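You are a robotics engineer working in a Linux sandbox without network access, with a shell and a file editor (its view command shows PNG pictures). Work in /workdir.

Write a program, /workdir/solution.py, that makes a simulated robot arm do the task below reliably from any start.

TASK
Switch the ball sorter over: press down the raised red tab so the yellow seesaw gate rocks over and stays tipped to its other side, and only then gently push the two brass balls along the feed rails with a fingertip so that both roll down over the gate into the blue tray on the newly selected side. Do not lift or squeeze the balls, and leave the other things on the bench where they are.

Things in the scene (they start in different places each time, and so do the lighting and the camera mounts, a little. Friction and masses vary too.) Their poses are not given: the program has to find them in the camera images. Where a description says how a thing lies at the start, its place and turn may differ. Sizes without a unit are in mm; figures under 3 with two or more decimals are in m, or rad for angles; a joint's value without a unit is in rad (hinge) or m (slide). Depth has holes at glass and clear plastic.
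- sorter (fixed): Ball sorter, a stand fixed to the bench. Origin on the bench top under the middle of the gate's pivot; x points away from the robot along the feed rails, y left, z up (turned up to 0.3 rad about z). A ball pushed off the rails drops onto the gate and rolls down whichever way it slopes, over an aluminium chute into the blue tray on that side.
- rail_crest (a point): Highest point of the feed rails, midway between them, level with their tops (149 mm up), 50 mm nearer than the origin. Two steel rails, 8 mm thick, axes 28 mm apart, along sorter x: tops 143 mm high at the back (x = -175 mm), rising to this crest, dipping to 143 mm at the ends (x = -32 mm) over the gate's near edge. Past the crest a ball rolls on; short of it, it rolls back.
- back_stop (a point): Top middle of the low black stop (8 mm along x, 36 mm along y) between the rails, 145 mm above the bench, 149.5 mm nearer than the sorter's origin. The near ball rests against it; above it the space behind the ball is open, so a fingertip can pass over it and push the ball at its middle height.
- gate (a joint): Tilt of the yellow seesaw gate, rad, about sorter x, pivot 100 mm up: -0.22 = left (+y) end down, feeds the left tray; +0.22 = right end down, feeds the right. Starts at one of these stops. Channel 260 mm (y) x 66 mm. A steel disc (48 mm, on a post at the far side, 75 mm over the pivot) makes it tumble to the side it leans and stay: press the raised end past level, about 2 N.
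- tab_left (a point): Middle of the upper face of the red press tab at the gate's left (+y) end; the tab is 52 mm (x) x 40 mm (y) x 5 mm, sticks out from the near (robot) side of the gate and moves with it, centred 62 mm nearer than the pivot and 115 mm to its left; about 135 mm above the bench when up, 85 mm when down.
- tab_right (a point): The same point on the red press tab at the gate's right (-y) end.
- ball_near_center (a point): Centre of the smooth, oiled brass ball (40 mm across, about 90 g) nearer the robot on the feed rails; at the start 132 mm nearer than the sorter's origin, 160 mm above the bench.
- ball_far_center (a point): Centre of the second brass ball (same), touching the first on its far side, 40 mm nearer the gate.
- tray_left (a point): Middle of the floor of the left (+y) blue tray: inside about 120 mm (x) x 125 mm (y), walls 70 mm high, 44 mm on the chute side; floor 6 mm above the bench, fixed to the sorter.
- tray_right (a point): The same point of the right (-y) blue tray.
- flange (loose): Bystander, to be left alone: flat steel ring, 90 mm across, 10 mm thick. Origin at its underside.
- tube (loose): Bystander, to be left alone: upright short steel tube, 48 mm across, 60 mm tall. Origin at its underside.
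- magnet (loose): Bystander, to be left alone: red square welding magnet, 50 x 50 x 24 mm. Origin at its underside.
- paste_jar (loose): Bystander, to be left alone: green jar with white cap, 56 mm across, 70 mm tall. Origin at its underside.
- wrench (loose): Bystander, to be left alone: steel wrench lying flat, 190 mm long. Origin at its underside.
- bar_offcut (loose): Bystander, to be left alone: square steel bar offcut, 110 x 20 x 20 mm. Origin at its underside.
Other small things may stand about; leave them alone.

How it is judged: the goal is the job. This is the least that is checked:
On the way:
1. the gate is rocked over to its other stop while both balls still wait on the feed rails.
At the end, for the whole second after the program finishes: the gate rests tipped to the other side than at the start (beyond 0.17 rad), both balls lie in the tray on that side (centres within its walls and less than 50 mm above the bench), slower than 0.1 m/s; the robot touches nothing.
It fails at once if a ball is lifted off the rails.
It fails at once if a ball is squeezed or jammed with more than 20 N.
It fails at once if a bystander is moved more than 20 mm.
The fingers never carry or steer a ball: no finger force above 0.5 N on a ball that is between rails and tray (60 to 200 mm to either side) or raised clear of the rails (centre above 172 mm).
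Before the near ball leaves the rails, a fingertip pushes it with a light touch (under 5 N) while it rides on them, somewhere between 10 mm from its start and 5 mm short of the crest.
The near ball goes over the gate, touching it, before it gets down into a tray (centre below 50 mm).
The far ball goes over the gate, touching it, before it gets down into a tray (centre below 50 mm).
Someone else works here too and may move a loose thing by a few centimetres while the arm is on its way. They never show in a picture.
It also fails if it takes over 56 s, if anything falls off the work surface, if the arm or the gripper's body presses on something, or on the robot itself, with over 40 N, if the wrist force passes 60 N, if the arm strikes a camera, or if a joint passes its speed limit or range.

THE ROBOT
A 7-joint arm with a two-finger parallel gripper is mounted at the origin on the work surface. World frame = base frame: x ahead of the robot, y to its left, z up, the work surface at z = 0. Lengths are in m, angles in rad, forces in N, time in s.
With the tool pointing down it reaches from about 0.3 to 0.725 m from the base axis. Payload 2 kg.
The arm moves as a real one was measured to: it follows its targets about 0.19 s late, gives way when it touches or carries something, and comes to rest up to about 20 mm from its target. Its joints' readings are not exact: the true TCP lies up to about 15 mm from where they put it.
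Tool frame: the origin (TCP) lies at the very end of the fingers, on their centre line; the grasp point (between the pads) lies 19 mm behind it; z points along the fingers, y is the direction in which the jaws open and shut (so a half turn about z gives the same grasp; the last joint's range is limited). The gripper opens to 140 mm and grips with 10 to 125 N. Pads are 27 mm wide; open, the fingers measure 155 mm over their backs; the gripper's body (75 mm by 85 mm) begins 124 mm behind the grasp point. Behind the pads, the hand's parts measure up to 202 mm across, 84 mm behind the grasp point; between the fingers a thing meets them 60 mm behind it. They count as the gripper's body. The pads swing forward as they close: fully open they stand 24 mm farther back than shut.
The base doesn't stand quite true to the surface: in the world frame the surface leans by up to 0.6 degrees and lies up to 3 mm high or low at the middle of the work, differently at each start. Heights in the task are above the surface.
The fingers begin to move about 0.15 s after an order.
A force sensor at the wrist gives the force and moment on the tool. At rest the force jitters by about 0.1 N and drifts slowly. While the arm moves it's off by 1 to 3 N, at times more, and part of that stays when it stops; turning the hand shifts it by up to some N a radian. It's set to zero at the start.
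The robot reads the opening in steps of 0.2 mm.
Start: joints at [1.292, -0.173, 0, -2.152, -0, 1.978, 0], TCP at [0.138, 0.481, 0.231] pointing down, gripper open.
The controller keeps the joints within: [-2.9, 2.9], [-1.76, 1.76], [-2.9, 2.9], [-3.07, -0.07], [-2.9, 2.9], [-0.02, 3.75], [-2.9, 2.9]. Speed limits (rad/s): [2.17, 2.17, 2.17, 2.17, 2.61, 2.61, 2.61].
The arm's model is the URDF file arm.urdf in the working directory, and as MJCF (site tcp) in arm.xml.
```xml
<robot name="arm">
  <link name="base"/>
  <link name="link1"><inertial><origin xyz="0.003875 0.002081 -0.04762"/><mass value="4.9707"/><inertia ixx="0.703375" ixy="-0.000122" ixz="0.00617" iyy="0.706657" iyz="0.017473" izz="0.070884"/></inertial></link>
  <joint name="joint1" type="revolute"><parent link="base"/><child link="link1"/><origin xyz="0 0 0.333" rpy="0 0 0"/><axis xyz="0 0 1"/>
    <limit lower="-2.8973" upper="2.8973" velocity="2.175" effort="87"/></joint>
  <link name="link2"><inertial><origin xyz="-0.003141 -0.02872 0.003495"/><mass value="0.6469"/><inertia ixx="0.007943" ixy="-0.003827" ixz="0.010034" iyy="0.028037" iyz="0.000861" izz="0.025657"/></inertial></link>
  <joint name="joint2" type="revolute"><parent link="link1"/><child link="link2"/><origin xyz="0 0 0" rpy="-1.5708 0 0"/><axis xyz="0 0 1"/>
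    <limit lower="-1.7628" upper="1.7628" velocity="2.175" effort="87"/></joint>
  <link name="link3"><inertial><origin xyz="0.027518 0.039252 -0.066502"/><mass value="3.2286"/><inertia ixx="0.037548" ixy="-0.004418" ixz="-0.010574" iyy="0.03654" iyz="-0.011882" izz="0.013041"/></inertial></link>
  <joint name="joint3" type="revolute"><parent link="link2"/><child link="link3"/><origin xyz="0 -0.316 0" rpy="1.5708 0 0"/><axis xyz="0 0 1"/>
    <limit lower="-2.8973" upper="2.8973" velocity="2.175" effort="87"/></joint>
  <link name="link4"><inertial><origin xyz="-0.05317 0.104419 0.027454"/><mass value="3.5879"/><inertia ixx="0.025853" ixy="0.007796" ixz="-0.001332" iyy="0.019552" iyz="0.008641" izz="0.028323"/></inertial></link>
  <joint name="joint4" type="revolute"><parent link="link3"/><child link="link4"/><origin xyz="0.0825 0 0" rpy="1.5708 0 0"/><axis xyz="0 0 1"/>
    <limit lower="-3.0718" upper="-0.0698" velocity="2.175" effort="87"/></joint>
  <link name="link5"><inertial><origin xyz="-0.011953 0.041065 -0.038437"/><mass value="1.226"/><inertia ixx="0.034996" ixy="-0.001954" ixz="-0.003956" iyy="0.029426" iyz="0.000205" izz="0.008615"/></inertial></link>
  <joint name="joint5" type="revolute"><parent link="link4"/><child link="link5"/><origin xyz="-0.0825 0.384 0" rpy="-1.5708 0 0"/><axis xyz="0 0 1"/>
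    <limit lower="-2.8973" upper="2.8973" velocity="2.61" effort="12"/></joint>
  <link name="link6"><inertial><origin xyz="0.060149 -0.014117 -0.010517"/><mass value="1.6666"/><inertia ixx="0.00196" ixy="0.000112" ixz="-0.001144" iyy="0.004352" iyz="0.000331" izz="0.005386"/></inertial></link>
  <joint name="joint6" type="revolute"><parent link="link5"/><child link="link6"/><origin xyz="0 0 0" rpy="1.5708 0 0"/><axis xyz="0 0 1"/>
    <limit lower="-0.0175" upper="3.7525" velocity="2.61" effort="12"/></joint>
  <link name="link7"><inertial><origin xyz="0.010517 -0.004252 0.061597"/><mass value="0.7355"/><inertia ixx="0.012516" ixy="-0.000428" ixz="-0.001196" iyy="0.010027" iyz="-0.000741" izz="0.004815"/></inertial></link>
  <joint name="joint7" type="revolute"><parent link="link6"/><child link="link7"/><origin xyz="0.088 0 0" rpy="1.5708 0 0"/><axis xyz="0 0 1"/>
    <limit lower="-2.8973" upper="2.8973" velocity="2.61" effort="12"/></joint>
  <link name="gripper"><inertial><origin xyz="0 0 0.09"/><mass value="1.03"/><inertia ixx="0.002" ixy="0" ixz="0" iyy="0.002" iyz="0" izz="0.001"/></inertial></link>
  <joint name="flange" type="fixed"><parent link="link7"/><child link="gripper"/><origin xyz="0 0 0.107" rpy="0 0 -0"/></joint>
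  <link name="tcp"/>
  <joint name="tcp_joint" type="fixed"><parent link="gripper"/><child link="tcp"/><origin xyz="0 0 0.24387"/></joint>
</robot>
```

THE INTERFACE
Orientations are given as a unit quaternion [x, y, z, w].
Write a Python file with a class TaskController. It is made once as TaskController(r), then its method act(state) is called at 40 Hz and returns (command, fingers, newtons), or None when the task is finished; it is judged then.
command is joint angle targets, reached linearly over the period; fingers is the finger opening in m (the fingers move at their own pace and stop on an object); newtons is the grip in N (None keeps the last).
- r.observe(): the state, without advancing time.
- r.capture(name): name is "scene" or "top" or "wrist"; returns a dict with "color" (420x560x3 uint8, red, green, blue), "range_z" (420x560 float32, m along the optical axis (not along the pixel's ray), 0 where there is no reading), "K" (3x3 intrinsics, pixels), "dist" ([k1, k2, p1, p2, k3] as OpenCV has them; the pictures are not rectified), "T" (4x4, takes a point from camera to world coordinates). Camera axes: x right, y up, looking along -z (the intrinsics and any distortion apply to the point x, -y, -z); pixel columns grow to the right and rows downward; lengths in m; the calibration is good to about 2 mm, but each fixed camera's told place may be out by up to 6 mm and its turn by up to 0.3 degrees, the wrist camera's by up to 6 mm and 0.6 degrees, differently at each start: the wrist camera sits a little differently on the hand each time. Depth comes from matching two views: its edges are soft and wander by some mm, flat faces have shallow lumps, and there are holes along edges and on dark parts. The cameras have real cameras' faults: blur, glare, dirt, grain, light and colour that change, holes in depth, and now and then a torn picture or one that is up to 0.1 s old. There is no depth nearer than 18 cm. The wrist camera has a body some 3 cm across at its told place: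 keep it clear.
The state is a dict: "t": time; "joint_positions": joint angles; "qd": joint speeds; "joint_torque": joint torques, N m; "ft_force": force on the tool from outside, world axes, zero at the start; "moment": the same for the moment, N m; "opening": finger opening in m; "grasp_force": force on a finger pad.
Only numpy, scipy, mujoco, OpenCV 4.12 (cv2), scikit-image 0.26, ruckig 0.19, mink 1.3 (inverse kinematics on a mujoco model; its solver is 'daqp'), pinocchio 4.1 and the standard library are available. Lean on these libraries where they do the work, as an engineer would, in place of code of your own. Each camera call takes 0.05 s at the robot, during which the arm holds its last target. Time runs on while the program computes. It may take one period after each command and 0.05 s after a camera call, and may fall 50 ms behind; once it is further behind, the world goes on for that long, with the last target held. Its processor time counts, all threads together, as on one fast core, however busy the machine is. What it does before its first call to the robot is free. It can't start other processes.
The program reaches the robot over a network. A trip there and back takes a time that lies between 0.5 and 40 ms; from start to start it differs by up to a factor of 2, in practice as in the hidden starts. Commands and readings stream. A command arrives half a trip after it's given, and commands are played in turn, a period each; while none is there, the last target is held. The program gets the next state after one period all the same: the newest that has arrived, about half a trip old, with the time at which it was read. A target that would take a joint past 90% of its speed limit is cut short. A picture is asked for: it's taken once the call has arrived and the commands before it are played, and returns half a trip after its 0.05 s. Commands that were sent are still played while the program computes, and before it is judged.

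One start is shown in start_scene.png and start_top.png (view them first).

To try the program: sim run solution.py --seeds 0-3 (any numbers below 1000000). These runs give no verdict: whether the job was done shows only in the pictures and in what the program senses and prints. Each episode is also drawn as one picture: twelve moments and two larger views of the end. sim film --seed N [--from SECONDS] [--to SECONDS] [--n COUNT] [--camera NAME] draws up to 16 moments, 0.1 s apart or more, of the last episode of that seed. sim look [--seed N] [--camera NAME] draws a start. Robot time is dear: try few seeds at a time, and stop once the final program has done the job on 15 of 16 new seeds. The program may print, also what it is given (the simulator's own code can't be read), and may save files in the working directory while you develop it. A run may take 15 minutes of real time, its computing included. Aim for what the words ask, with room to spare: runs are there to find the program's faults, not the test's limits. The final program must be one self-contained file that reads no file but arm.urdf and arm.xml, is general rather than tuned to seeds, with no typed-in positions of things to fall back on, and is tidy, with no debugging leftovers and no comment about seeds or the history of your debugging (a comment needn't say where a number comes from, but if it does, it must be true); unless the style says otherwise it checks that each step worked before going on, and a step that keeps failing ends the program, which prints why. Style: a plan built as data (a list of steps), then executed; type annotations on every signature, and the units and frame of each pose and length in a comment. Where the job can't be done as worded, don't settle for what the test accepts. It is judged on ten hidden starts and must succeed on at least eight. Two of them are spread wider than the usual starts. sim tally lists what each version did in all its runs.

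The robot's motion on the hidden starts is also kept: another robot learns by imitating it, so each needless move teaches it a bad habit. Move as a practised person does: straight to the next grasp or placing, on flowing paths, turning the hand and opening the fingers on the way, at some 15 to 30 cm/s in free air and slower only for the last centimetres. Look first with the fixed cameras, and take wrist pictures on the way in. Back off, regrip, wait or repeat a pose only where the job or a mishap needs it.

View /workdir/start_scene.png

View /workdir/start_top.png

```bash
cd /workdir; ls -la; cat arm.xml; sim --help; nproc; python -V
```

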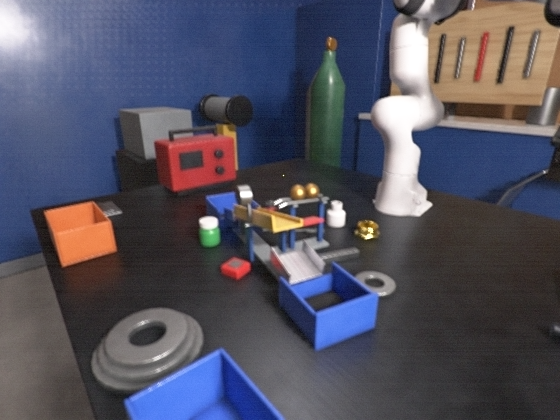

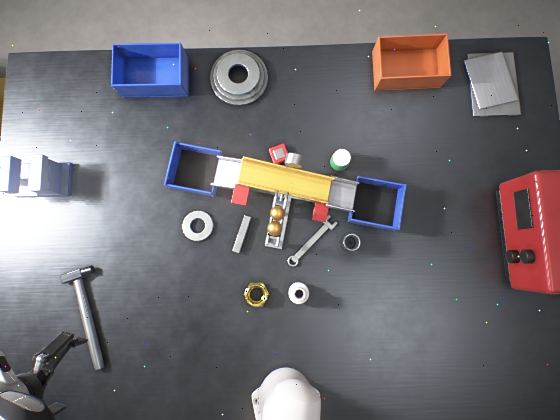

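```text
total 612
drwxr-xr-x  3 agent agent   4096 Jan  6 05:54 .
drwxr-xr-x 23 root  root    4096 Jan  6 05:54 ..
-rw-r--r--  1 agent agent   3564 Jan  1  1970 arm.urdf
-rw-r--r--  1 agent agent   2537 Jan  1  1970 arm.xml
drwxr-xr-x  2 agent agent   4096 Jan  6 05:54 pics
-rw-r--r--  1 agent agent 360964 Jan  1  1970 start_scene.png
-rw-r--r--  1 agent agent 239993 Jan  1  1970 start_top.png
<mujoco model="arm">
  <compiler angle="radian" eulerseq="XYZ"/>
  <worldbody>
    <body name="link1" pos="0 0 0.333" euler="0 0 0">
      <joint name="joint1" axis="0 0 1" range="-2.8973 2.8973" armature="0.0796"/>
      <inertial pos="0.003875 0.002081 -0.04762" mass="4.9707" fullinertia="0.703375 0.706657 0.070884 -0.000122 0.00617 0.017473"/>
      <body name="link2" pos="0 0 0" euler="-1.5708 0 0">
        <joint name="joint2" axis="0 0 1" range="-1.7628 1.7628" armature="0.0638"/>
        <inertial pos="-0.003141 -0.02872 0.003495" mass="0.6469" fullinertia="0.007943 0.028037 0.025657 -0.003827 0.010034 0.000861"/>
        <body name="link3" pos="0 -0.316 0" euler="1.5708 0 0">
          <joint name="joint3" axis="0 0 1" range="-2.8973 2.8973" armature="0.0486"/>
          <inertial pos="0.027518 0.039252 -0.066502" mass="3.2286" fullinertia="0.037548 0.03654 0.013041 -0.004418 -0.010574 -0.011882"/>
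          <body name="link4" pos="0.0825 0 0" euler="1.5708 0 0">
            <joint name="joint4" axis="0 0 1" range="-3.0718 -0.0698" armature="0.003"/>
            <inertial pos="-0.05317 0.104419 0.027454" mass="3.5879" fullinertia="0.025853 0.019552 0.028323 0.007796 -0.001332 0.008641"/>
            <body name="link5" pos="-0.0825 0.384 0" euler="-1.5708 0 0">
              <joint name="joint5" axis="0 0 1" range="-2.8973 2.8973" armature="0.0366"/>
              <inertial pos="-0.011953 0.041065 -0.038437" mass="1.226" fullinertia="0.034996 0.029426 0.008615 -0.001954 -0.003956 0.000205"/>
              <body name="link6" pos="0 0 0" euler="1.5708 0 0">
                <joint name="joint6" axis="0 0 1" range="-0.0175 3.7525" armature="0.018"/>
                <inertial pos="0.060149 -0.014117 -0.010517" mass="1.6666" fullinertia="0.00196 0.004352 0.005386 0.000112 -0.001144 0.000331"/>
                <body name="link7" pos="0.088 0 0" euler="1.5708 0 0">
                  <joint name="joint7" axis="0 0 1" range="-2.8973 2.8973" armature="0.0182"/>
                  <inertial pos="0.010517 -0.004252 0.061597" mass="0.7355" fullinertia="0.012516 0.010027 0.004815 -0.000428 -0.001196 -0.000741"/>
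                  <body name="gripper" pos="0 0 0.107" euler="0 0 -0">
                    <inertial pos="0 0 0.090" mass="1.03" diaginertia="0.002 0.002 0.001"/>
                    <site name="tcp" pos="0 0 0.24387"/>
                  </body>
                </body>
              </body>
            </body>
          </body>
        </body>
      </body>
    </body>
  </worldbody>
</mujoco>usage: sim [-h] {run,look,film,tally} ...

positional arguments:
  {run,look,film,tally}

options:
  -h, --help            show this help message and exit
4
Python 3.13.15
```

```bash
cd /workdir; for c in run look film tally; do sim $c --help; done; ls pics; sim tally
mkdir -p dev
cat > dev/grab.py <<'E'
import numpy as np, pickle, time, os
class TaskController:
    def __init__(s, r):
        s.r=r
        d={n:r.capture(n) for n in ("top","scene","wrist")}
        d['state']=r.observe()
        k=len([f for f in os.listdir('/workdir/dev') if f.startswith('g_')])
        pickle.dump(d,open(f'/workdir/dev/g_{int(time.time()*1000)%10**8}_{os.getpid()}.pkl','wb'))
        np.set_printoptions(precision=4,suppress=True)
        for n in ("top","scene","wrist"): print(n,d[n]['K'],d[n]['dist'],d[n]['T'],sep='\n')
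        print(d['state'])
    def act(s,st): return None
E
sim run dev/grab.py --seeds 0; ls dev pics
```

```text
usage: sim run [-h] [--seeds SEEDS] [--film] program

positional arguments:
  program

options:
  -h, --help     show this help message and exit
  --seeds SEEDS
  --film
usage: sim look [-h] [--seed SEED] [--camera CAMERA]

options:
  -h, --help       show this help message and exit
  --seed SEED
  --camera CAMERA
usage: sim film [-h] [--seed SEED] [--from START] [--to STOP] [--n N]
                [--camera CAMERA]

options:
  -h, --help       show this help message and exit
  --seed SEED
  --from START
  --to STOP
  --n N
  --camera CAMERA
usage: sim tally [-h] [program]

positional arguments:
  program

options:
  -h, --help  show this help message and exit
no runs yet
seed 0: ran (1.47 s)
  peaks (forces smoothed over 0.04 s; joint_speed as a share of its limit): {'wrist_N': 0.04, 'joint_speed': 0.0}
  printed:
    top
    [[418.5125   0.     283.    ]
     [  0.     418.5125 186.05  ]
     [  0.       0.       1.    ]]
    [ 0.16 -0.22  0.    0.    0.  ]
    [[ 0.011   0.989  -0.1472  0.3773]
     [-0.9999  0.0101 -0.0069 -0.0352]
     [-0.0053  0.1473  0.9891  1.2626]
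     [ 0.      0.      0.      1.    ]]
    scene
    [[333.585    0.     273.6725]
     [  0.     333.2525 208.4938]
     [  0.       0.       1.    ]]
    [0. 0. 0. 0. 0.]
    [[-0.7837 -0.2409  0.5726  1.0349]
     [ 0.6211 -0.3211  0.715   0.5861]
     [ 0.0116  0.9159  0.4012  0.4574]
     [ 0.      0.      0.      1.    ]]
    wrist
    [[394.87     0.     284.575 ]
     [  0.     394.87   214.2687]
     [  0.       0.       1.    ]]
    [0.1177 0.     0.     0.     0.    ]
    [[-0.9615 -0.2675 -0.0633  0.1201]
     [ 0.2749 -0.937  -0.2155  0.4052]
     [-0.0017 -0.2246  0.9745  0.4519]
     [ 0.      0.      0.      1.    ]]
    {'t': 0.175, 'joint_positions': array([ 1.292 , -0.1663, -0.    , -2.1518, -0.    ,  1.9785,  0.    ]), 'qd': array([ 0.0017,  0.0019, -0.0017, -0.0014,  0.0006, -0.0018,  0.0001]), 'joint_torque': array([ -0.04  , -27.0047,  -0.202 ,  24.472 ,   0.652 ,   2.6816,
            -0.0276]), 'ft_force': array([-0.0096,  0.0516,  0.0181]), 'moment': array([ 0.0022,  0.0156, -0.0059]), 'grasp_force': 0.0, 'opening': 0.14006}
1 run
dev:
g_14896828_963.pkl
grab.py

pics:
```

```bash
cd /workdir; sed -i 's/^        for n in ("top","scene","wrist"): print.*$//; s/^        print(d\[.state.\])//' dev/grab.py; for s in 1 2 3 4 5 6 7; do sim run dev/grab.py --seeds $s | head -1; mv dev/g_*_*.pkl /tmp/ 2>/dev/null; done; ls -tr /tmp/g_*; i=0; for f in $(ls -tr /tmp/g_*); do cp $f dev/s$i.pkl; i=$((i+1)); done
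cat > dev/mont.py <<'E'
import pickle,cv2,numpy as np
ims=[]
for i in range(8):
    d=pickle.load(open(f'dev/s{i}.pkl','rb')); ims.append(d['top']['color'])
    print(d['top']['T'][:3,3],d['scene']['T'][:3,3],d['wrist']['T'][:3,3], d['top']['K'][0,0])
m=np.vstack([np.hstack(ims[i:i+3] if i<6 else ims[6:]+[ims[0]*0]) for i in (0,3,6)])
cv2.imwrite('dev/m.png',m[...,::-1])
d=pickle.load(open(f'dev/s0.pkl','rb'))
rows=[]
for n,(a,b) in dict(top=(1.05,1.35),scene=(.5,1.3),wrist=(.18,.5)).items():
    z=d[n]['range_z']; c=cv2.applyColorMap(np.clip((z-a)/(b-a)*255,0,255).astype(np.uint8),cv2.COLORMAP_TURBO); c[z==0]=0
    rows.append(np.vstack([d[n]['color'][...,::-1],c]))
cv2.imwrite('dev/d.png',np.hstack(rows))
E
python dev/mont.py
```

View /workdir/dev/m.png

View /workdir/dev/d.png

```text
seed 1: ran (1.47 s)
seed 2: ran (1.47 s)
seed 3: ran (1.49 s)
seed 4: ran (1.49 s)
seed 5: ran (1.49 s)
seed 6: ran (1.47 s)
seed 7: ran (1.48 s)
/tmp/g_14896828_963.pkl
/tmp/g_14924282_1137.pkl
/tmp/g_14936361_1296.pkl
/tmp/g_14948408_1455.pkl
/tmp/g_14960178_1614.pkl
/tmp/g_14970567_1773.pkl
/tmp/g_14980819_1932.pkl
/tmp/g_14991335_2091.pkl
[ 0.37733129 -0.03518621  1.26259569] [1.03485508 0.58609559 0.45743594] [0.12012742 0.40524426 0.45189235] 418.5125
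[ 0.38675686 -0.00680261  1.2430758 ] [1.0226499  0.60962707 0.44750659] [0.12012958 0.40524875 0.45188546] 418.5125
[ 0.3720969  -0.0447634   1.24204411] [1.00650572 0.61176103 0.45060339] [0.12013336 0.40524285 0.45189468] 418.5125
[ 0.39054947 -0.04332417  1.27207192] [1.0198543  0.61337051 0.4508524 ] [0.12013562 0.40524254 0.45189492] 418.5125
[ 0.4006092  -0.03442174  1.26951833] [1.05039454 0.60608859 0.43989221] [0.12012773 0.40524916 0.45188523] 418.5125
[ 0.38054772 -0.03936702  1.27235572] [1.04703094 0.60595348 0.45247684] [0.12013207 0.40524305 0.45189698] 418.5125
[ 0.38096722 -0.02569188  1.24364883] [1.04009041 0.61579756 0.45644269] [0.12012909 0.40524724 0.45188825] 418.5125
[ 0.3554736  -0.03843419  1.25073117] [1.007911   0.59157897 0.43520995] [0.12012671 0.40524146 0.45190034] 418.5125
```

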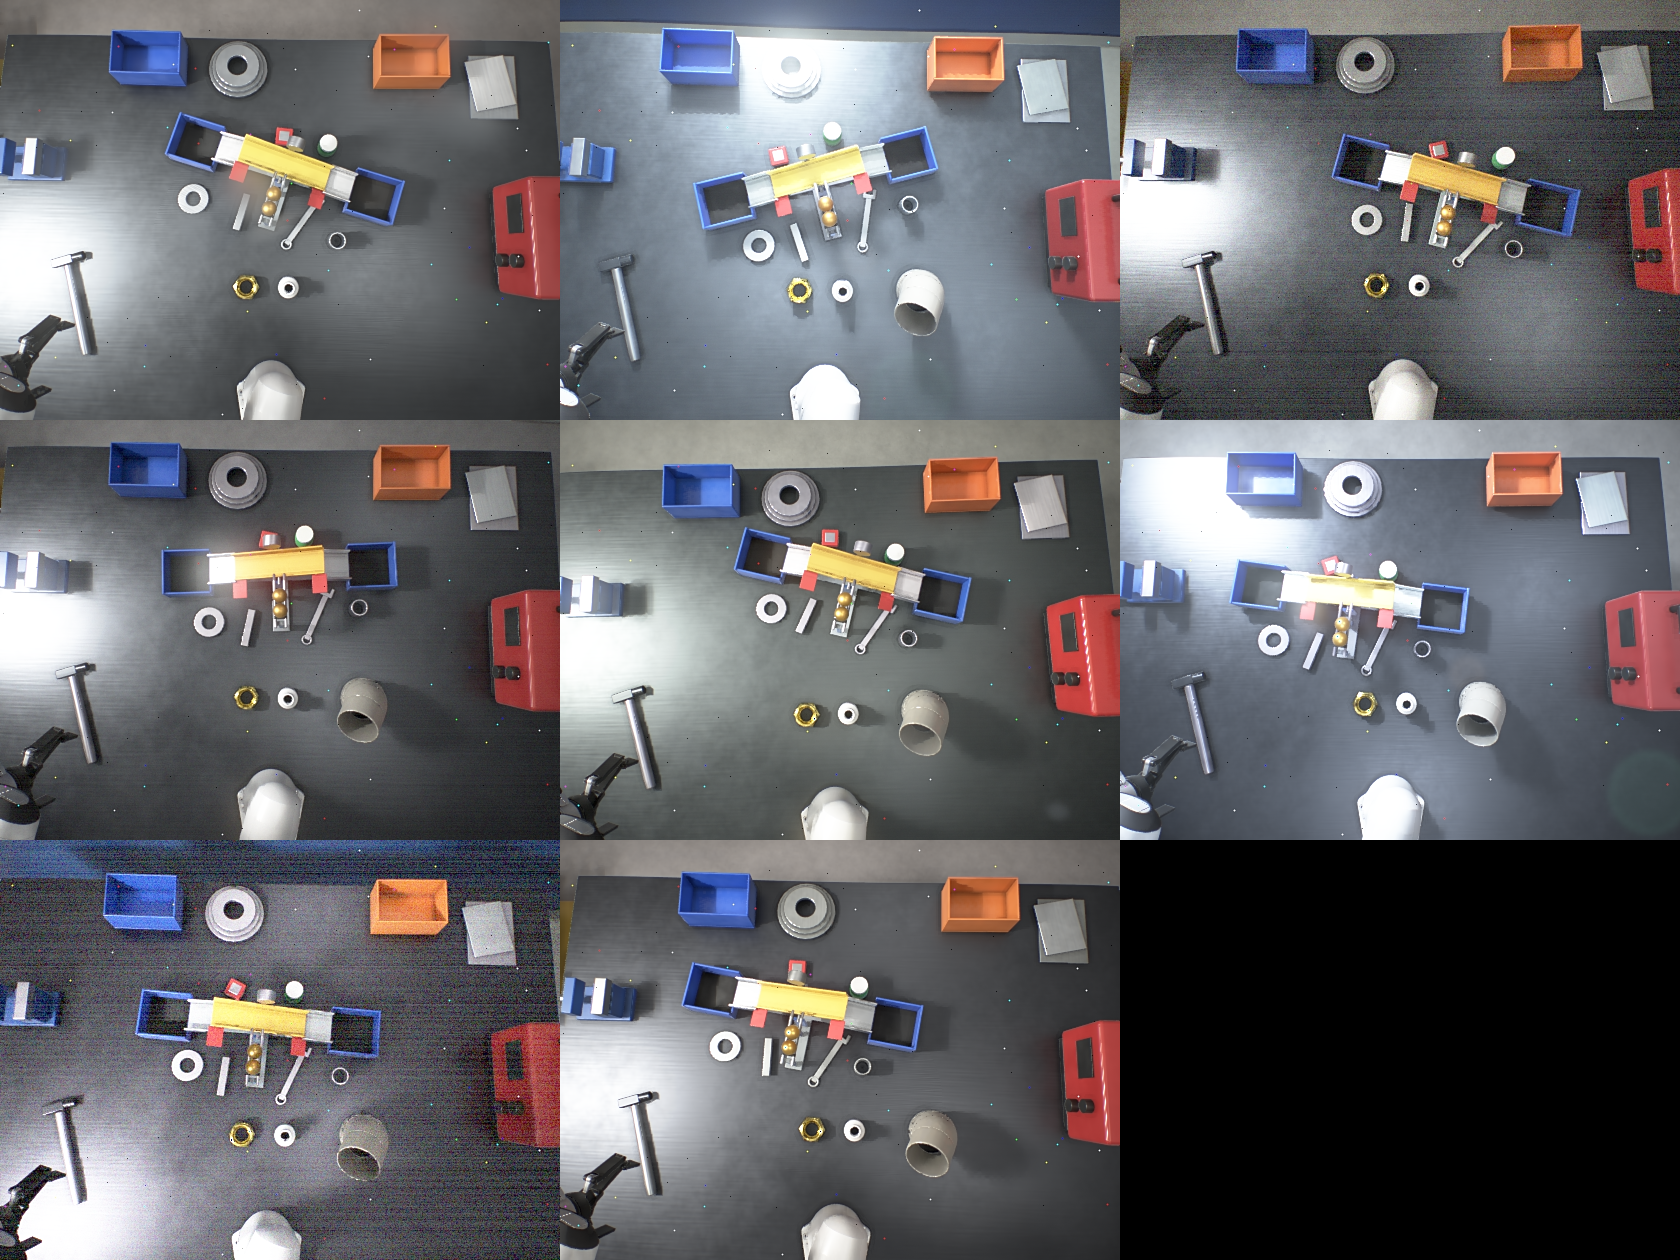

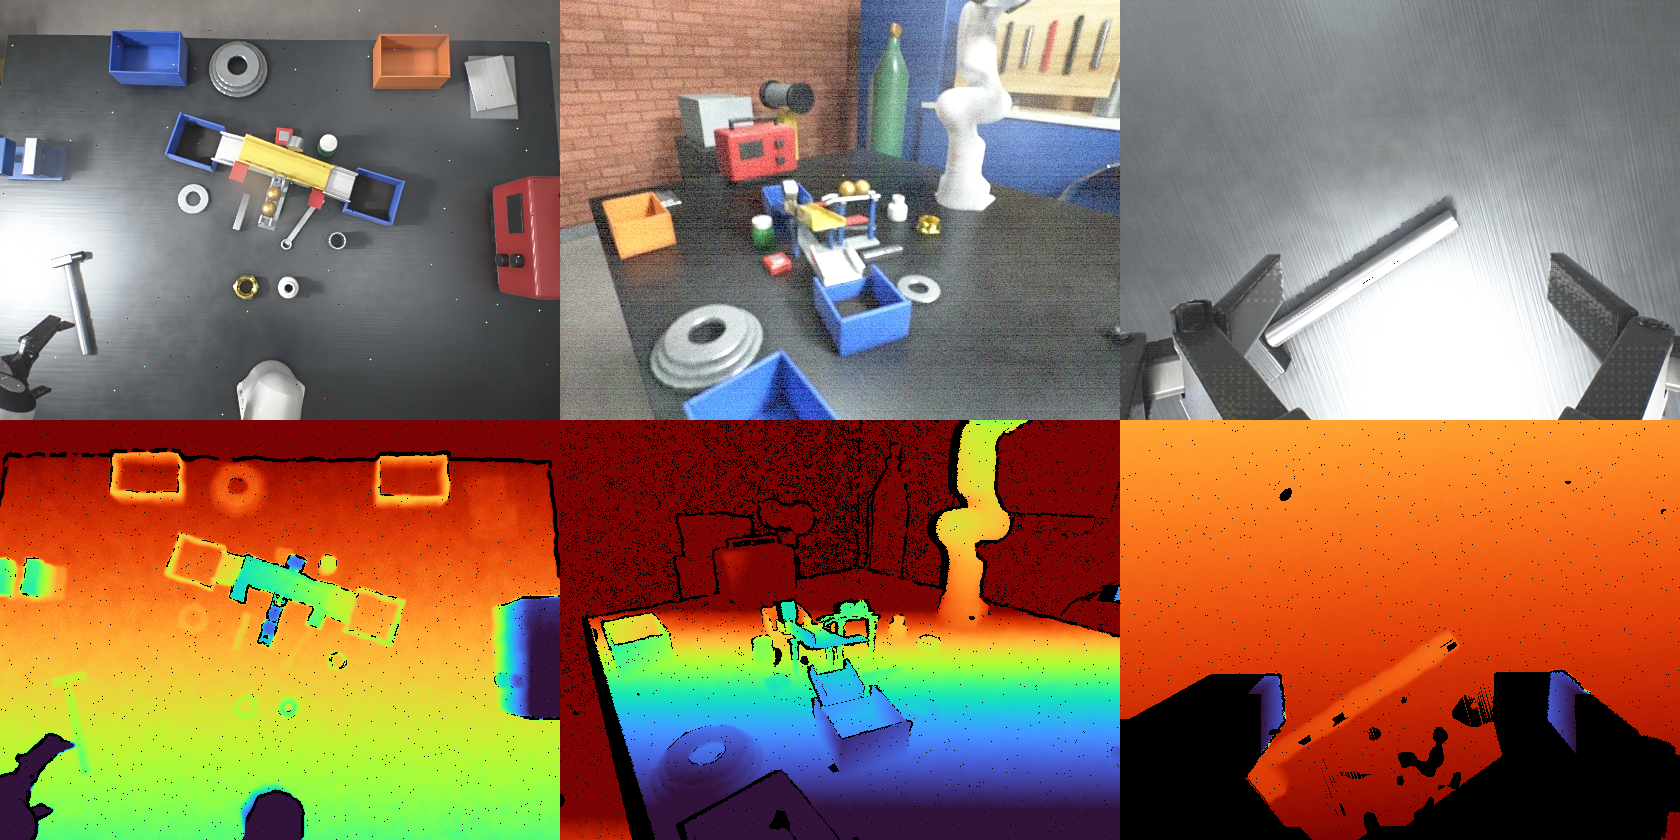

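```bash
cd /workdir; cat > dev/common.py <<'E'
import pickle,cv2,numpy as np
np.set_printoptions(precision=4,suppress=True,linewidth=160)
def cloud(d):
    h,w=d['range_z'].shape
    uv=np.stack(np.meshgrid(np.arange(w),np.arange(h)),-1).reshape(-1,1,2).astype(np.float32)
    n=cv2.undistortPoints(uv,d['K'],np.asarray(d['dist'],float)).reshape(h,w,2)
    z=d['range_z']
    P=np.stack([n[...,0]*z,-n[...,1]*z,-z],-1)
    return P@d['T'][:3,:3].T+d['T'][:3,3], z>0
def hcol(z,ok,a=0,b=.2):
    c=cv2.applyColorMap(np.clip((z-a)/(b-a)*255,0,255).astype(np.uint8),cv2.COLORMAP_TURBO); c[~ok]=0; return c
E
cat > dev/v.py <<'E'
from common import *
rows=[]
for i in (3,5,6):
    d=pickle.load(open(f'dev/s{i}.pkl','rb'))['top']
    P,ok=cloud(d)
    m=ok&(abs(P[...,2])<.02)&(abs(P[...,1])<.5)&(P[...,0]>.2)&(P[...,0]<.8)
    A=np.c_[P[m][:,:2]-[.55,0],np.ones(m.sum())]; c=np.linalg.lstsq(A,P[m][:,2],rcond=None)[0]; print(c,np.std(A@c-P[m][:,2]))
    sl=np.s_[95:245,90:370] if i>3 else np.s_[95:245,140:420]
    rows.append(np.hstack([cv2.resize(x[sl],None,fx=3,fy=3,interpolation=cv2.INTER_NEAREST) for x in (d['color'][...,::-1],hcol(P[...,2],ok))]))
cv2.imwrite('dev/d.png',np.vstack(rows))
E
python dev/v.py
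```

View /workdir/dev/d.png

```text
[ 0.0105 -0.0018 -0.001 ] 0.004349345351959348
[-0.0004  0.0101 -0.0018] 0.004344866463455098
[-0.0041 -0.0006  0.0019] 0.0038987159175387903
```

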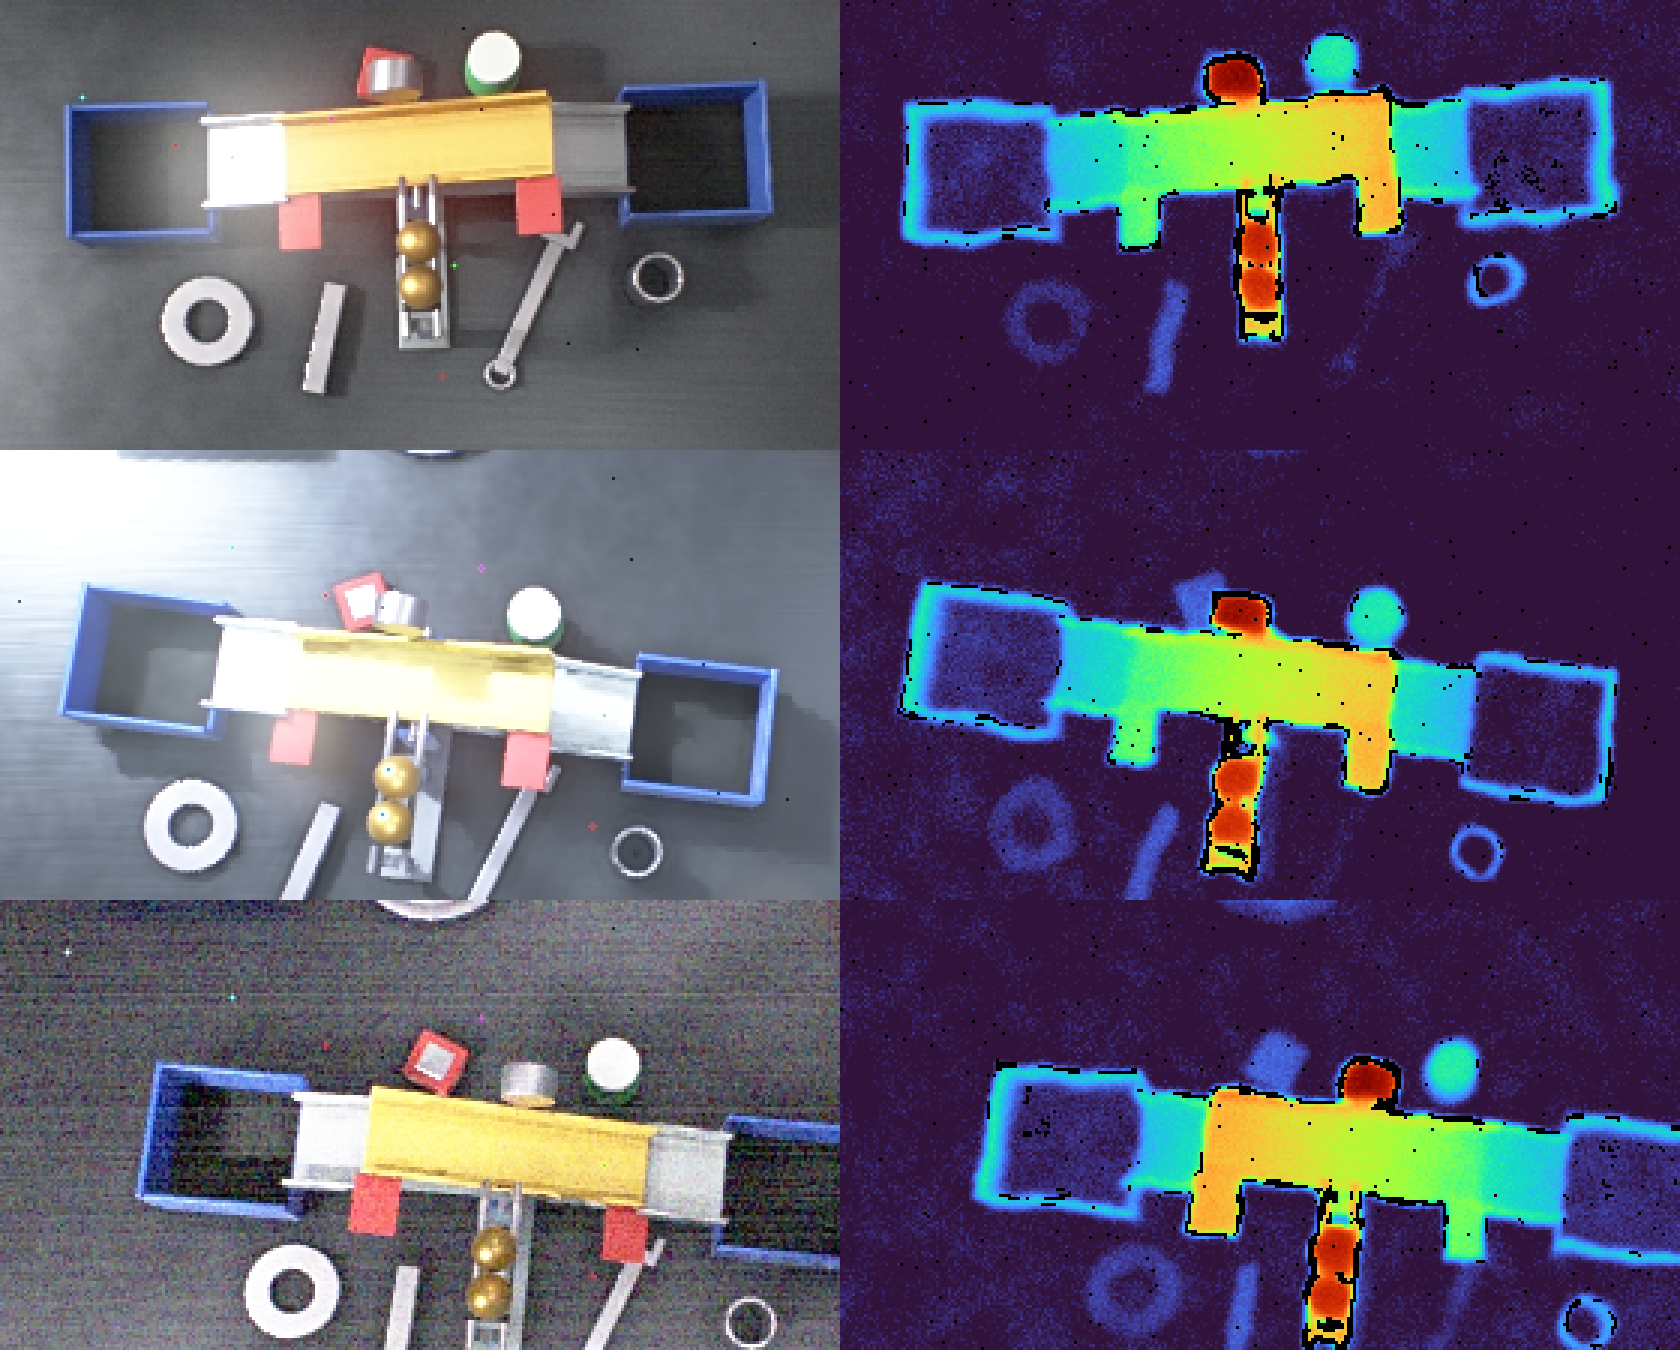

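```bash
cd /workdir; cat > dev/top.py <<'E'
import numpy as np, cv2, time
CELL=.005
def model(x,y,tilt):
    h=np.zeros_like(x); s,c=np.sin(tilt),np.cos(tilt)
    def put(m,z): np.copyto(h,np.maximum(h,z),where=m)
    put((abs(x)<.036)&(abs(y)>.12)&(abs(y)<.2),.07-.3*(abs(y)-.13))
    put((abs(x)<.036)&(abs(y)<.128),.104+y*s/c)
    for sg in (1,-1): put((abs(x+.062)<.026)&(abs(y-(sg*.115*c-.01*s))<.02),.11+y*s/c)
    put((x>-.178)&(x<-.032)&(abs(y)<.018),.14)
    for bx in (-.132,-.092):
        r2=(x-bx)**2+y**2; put(r2<.02**2,.161+np.sqrt(np.maximum(.02**2-r2,0)))
    put((abs(x-.058)<.014)&(abs(y+.075*s)<.024),.19)
    return h
def find(P,ok):
    X0,Y0=.15,-.6; n=(170,240)
    p=P[ok]; p=p[p[:,2]<.23]
    i=((p[:,0]-X0)/CELL+.5).astype(int); j=((p[:,1]-Y0)/CELL+.5).astype(int)
    m=(i>=0)&(i<n[0])&(j>=0)&(j<n[1])
    H=np.zeros(n,np.float32); np.maximum.at(H,(i[m],j[m]),p[m,2].astype(np.float32))
    g=np.arange(-48,49)*CELL; gx,gy=np.meshgrid(g,g,indexing='ij'); res=[]
    for tilt in (-.22,.22):
        for yaw in np.arange(-.5,.501,.025):
            x=gx*np.cos(yaw)+gy*np.sin(yaw); y=-gx*np.sin(yaw)+gy*np.cos(yaw)
            t=model(x,y,tilt).astype(np.float32)
            mask=((x>-.21)&(x<.1)&(abs(y)<.2)).astype(np.float32)
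            r=cv2.matchTemplate(H,t,cv2.TM_SQDIFF,mask=mask)/mask.sum()
            a,b=np.unravel_index(r.argmin(),r.shape)
            res.append((float(np.sqrt(r[a,b])),tilt,yaw,X0+(a+48)*CELL,Y0+(b+48)*CELL))
    res.sort(); return res
if __name__=='__main__':
    from common import *
    for i in range(8):
        d=pickle.load(open(f'dev/s{i}.pkl','rb'))['top']; P,ok=cloud(d); t=time.time(); r=find(P,ok)
        print(np.array(r[0]),np.array([x for x in r if x[1]!=r[0][1]][0]),time.time()-t)
E
python dev/top.py
cat > dev/explore_body.py <<'E'
import mujoco, mink
class TaskController:
    def __init__(s,r):
        s.r=r; s.m=mujoco.MjModel.from_xml_path('arm.xml'); s.c=mink.Configuration(s.m)
        s.log=[]; s.pics=[]
        d=r.capture('top'); s.pics.append(('top',d,r.observe()))
        _,s.tilt,s.yaw,x,y=find(*cloud(d))[0]; s.o=np.array([x,y,0]); print(s.tilt,s.yaw,s.o)
        s.g=s.run()
    def W(s,p):
        c,n=np.cos(s.yaw),np.sin(s.yaw); return s.o+np.array([c*p[0]-n*p[1],n*p[0]+c*p[1],p[2]])
    def run(s):
        q0=np.array([1.292,-0.173,0,-2.152,0,1.978,0]); s.c.update(q0)
        ft=mink.FrameTask('tcp','site',1,1); pt=mink.PostureTask(s.m,cost=[0,0,.05,0,0,0,0]); pt.set_target(q0)
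        T=s.c.get_transform_frame_to_world('tcp','site'); p=T.translation(); R=T.rotation().as_matrix(); print(R)
        a=np.arctan2(R[1,0],R[0,0]); sg=np.sign(s.tilt); A=np.pi/2+s.yaw
        for goal,dur,wait,pic in [((-.064,sg*.112,.25),3,.8,1),((-.064,sg*.112,.19),1,1,1),((-.064,sg*.112,.24),.8,0,0),((-.175,0,.25),1.2,.8,1),((-.175,0,.21),1,1,1),((-.07,0,.21),3,1,1)]:
            G=s.W(goal); N=int(dur*40)
            for k in range(1,N+int(wait*40)+1):
                u=min(k/N,1); u=u**3*(10-15*u+6*u*u); b=a+(A-a)*u
                Rb=np.array([[np.cos(b),np.sin(b),0],[np.sin(b),-np.cos(b),0],[0,0,-1]])
                ft.set_target(mink.SE3.from_rotation_and_translation(mink.SO3.from_matrix(Rb),p+(G-p)*u))
                for _ in range(2): s.c.integrate_inplace(mink.solve_ik(s.c,[ft,pt],1,'daqp',1e-6),1)
                yield s.c.q.copy()
                if dur==3 and k in (70,80,90) and wait<1: s.pics.append(('wrist',s.r.capture('wrist'),s.st,s.r.observe()))
            p,a=G,A
            if pic: s.pics.append(('wrist',s.r.capture('wrist'),s.st,s.r.observe()))
    def act(s,st):
        s.st=st; q=next(s.g,None)
        if q is None:
            pickle.dump((s.log,s.pics,(s.tilt,s.yaw,s.o)),open('/workdir/dev/ex.pkl','wb')); return None
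        s.log.append((st,q)); return q,0.,20.
E
(cat dev/common.py; sed '/^if __name__/,$d' dev/top.py; cat dev/explore_body.py) > dev/explore.py; sim run dev/explore.py --seeds 0; mv dev/ex.pkl dev/ex0.pkl; ls pics
```

```text
[ 0.0308  0.22   -0.3     0.615  -0.03  ] [ 0.0383 -0.22   -0.325   0.615  -0.035 ] 0.5948946475982666
[ 0.0279 -0.22    0.275   0.59    0.04  ] [0.0351 0.22   0.275  0.59   0.04  ] 0.6484825611114502
[ 0.0304  0.22   -0.275   0.56   -0.145 ] [ 0.038 -0.22  -0.275  0.56  -0.145] 0.5737757682800293
[ 0.0305 -0.22    0.075   0.645  -0.015 ] [ 0.0378  0.22    0.05    0.65   -0.015 ] 0.5787472724914551
[ 0.0291  0.22   -0.275   0.67   -0.065 ] [ 0.0378 -0.22   -0.25    0.675  -0.065 ] 0.8434536457061768
[ 0.03  -0.22  -0.125  0.585  0.115] [ 0.0372  0.22   -0.125   0.585   0.115 ] 0.7407770156860352
[ 0.0284  0.22   -0.075   0.585   0.03  ] [ 0.0368 -0.22   -0.075   0.585   0.03  ] 0.5653822422027588
[ 0.0306 -0.22   -0.15    0.62    0.11  ] [ 0.0383  0.22   -0.15    0.62    0.11  ] 0.6536111831665039
seed 0: ran (16.62 s, 0.16 s of it while the program computed)
  peaks (forces smoothed over 0.04 s; joint_speed as a share of its limit): {'wrist_N': 1.89, 'joint_speed': 0.36}
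  printed:
    0.22 -0.2999999999999998 [ 0.615 -0.03   0.   ]
    [[ 0.2752  0.9614 -0.0003]
     [ 0.9614 -0.2752 -0.001 ]
     [-0.001  -0.     -1.    ]]
seed 0 drawn, picture: /workdir/pics/film_9_0.png
1 run
film_9_0.png
```

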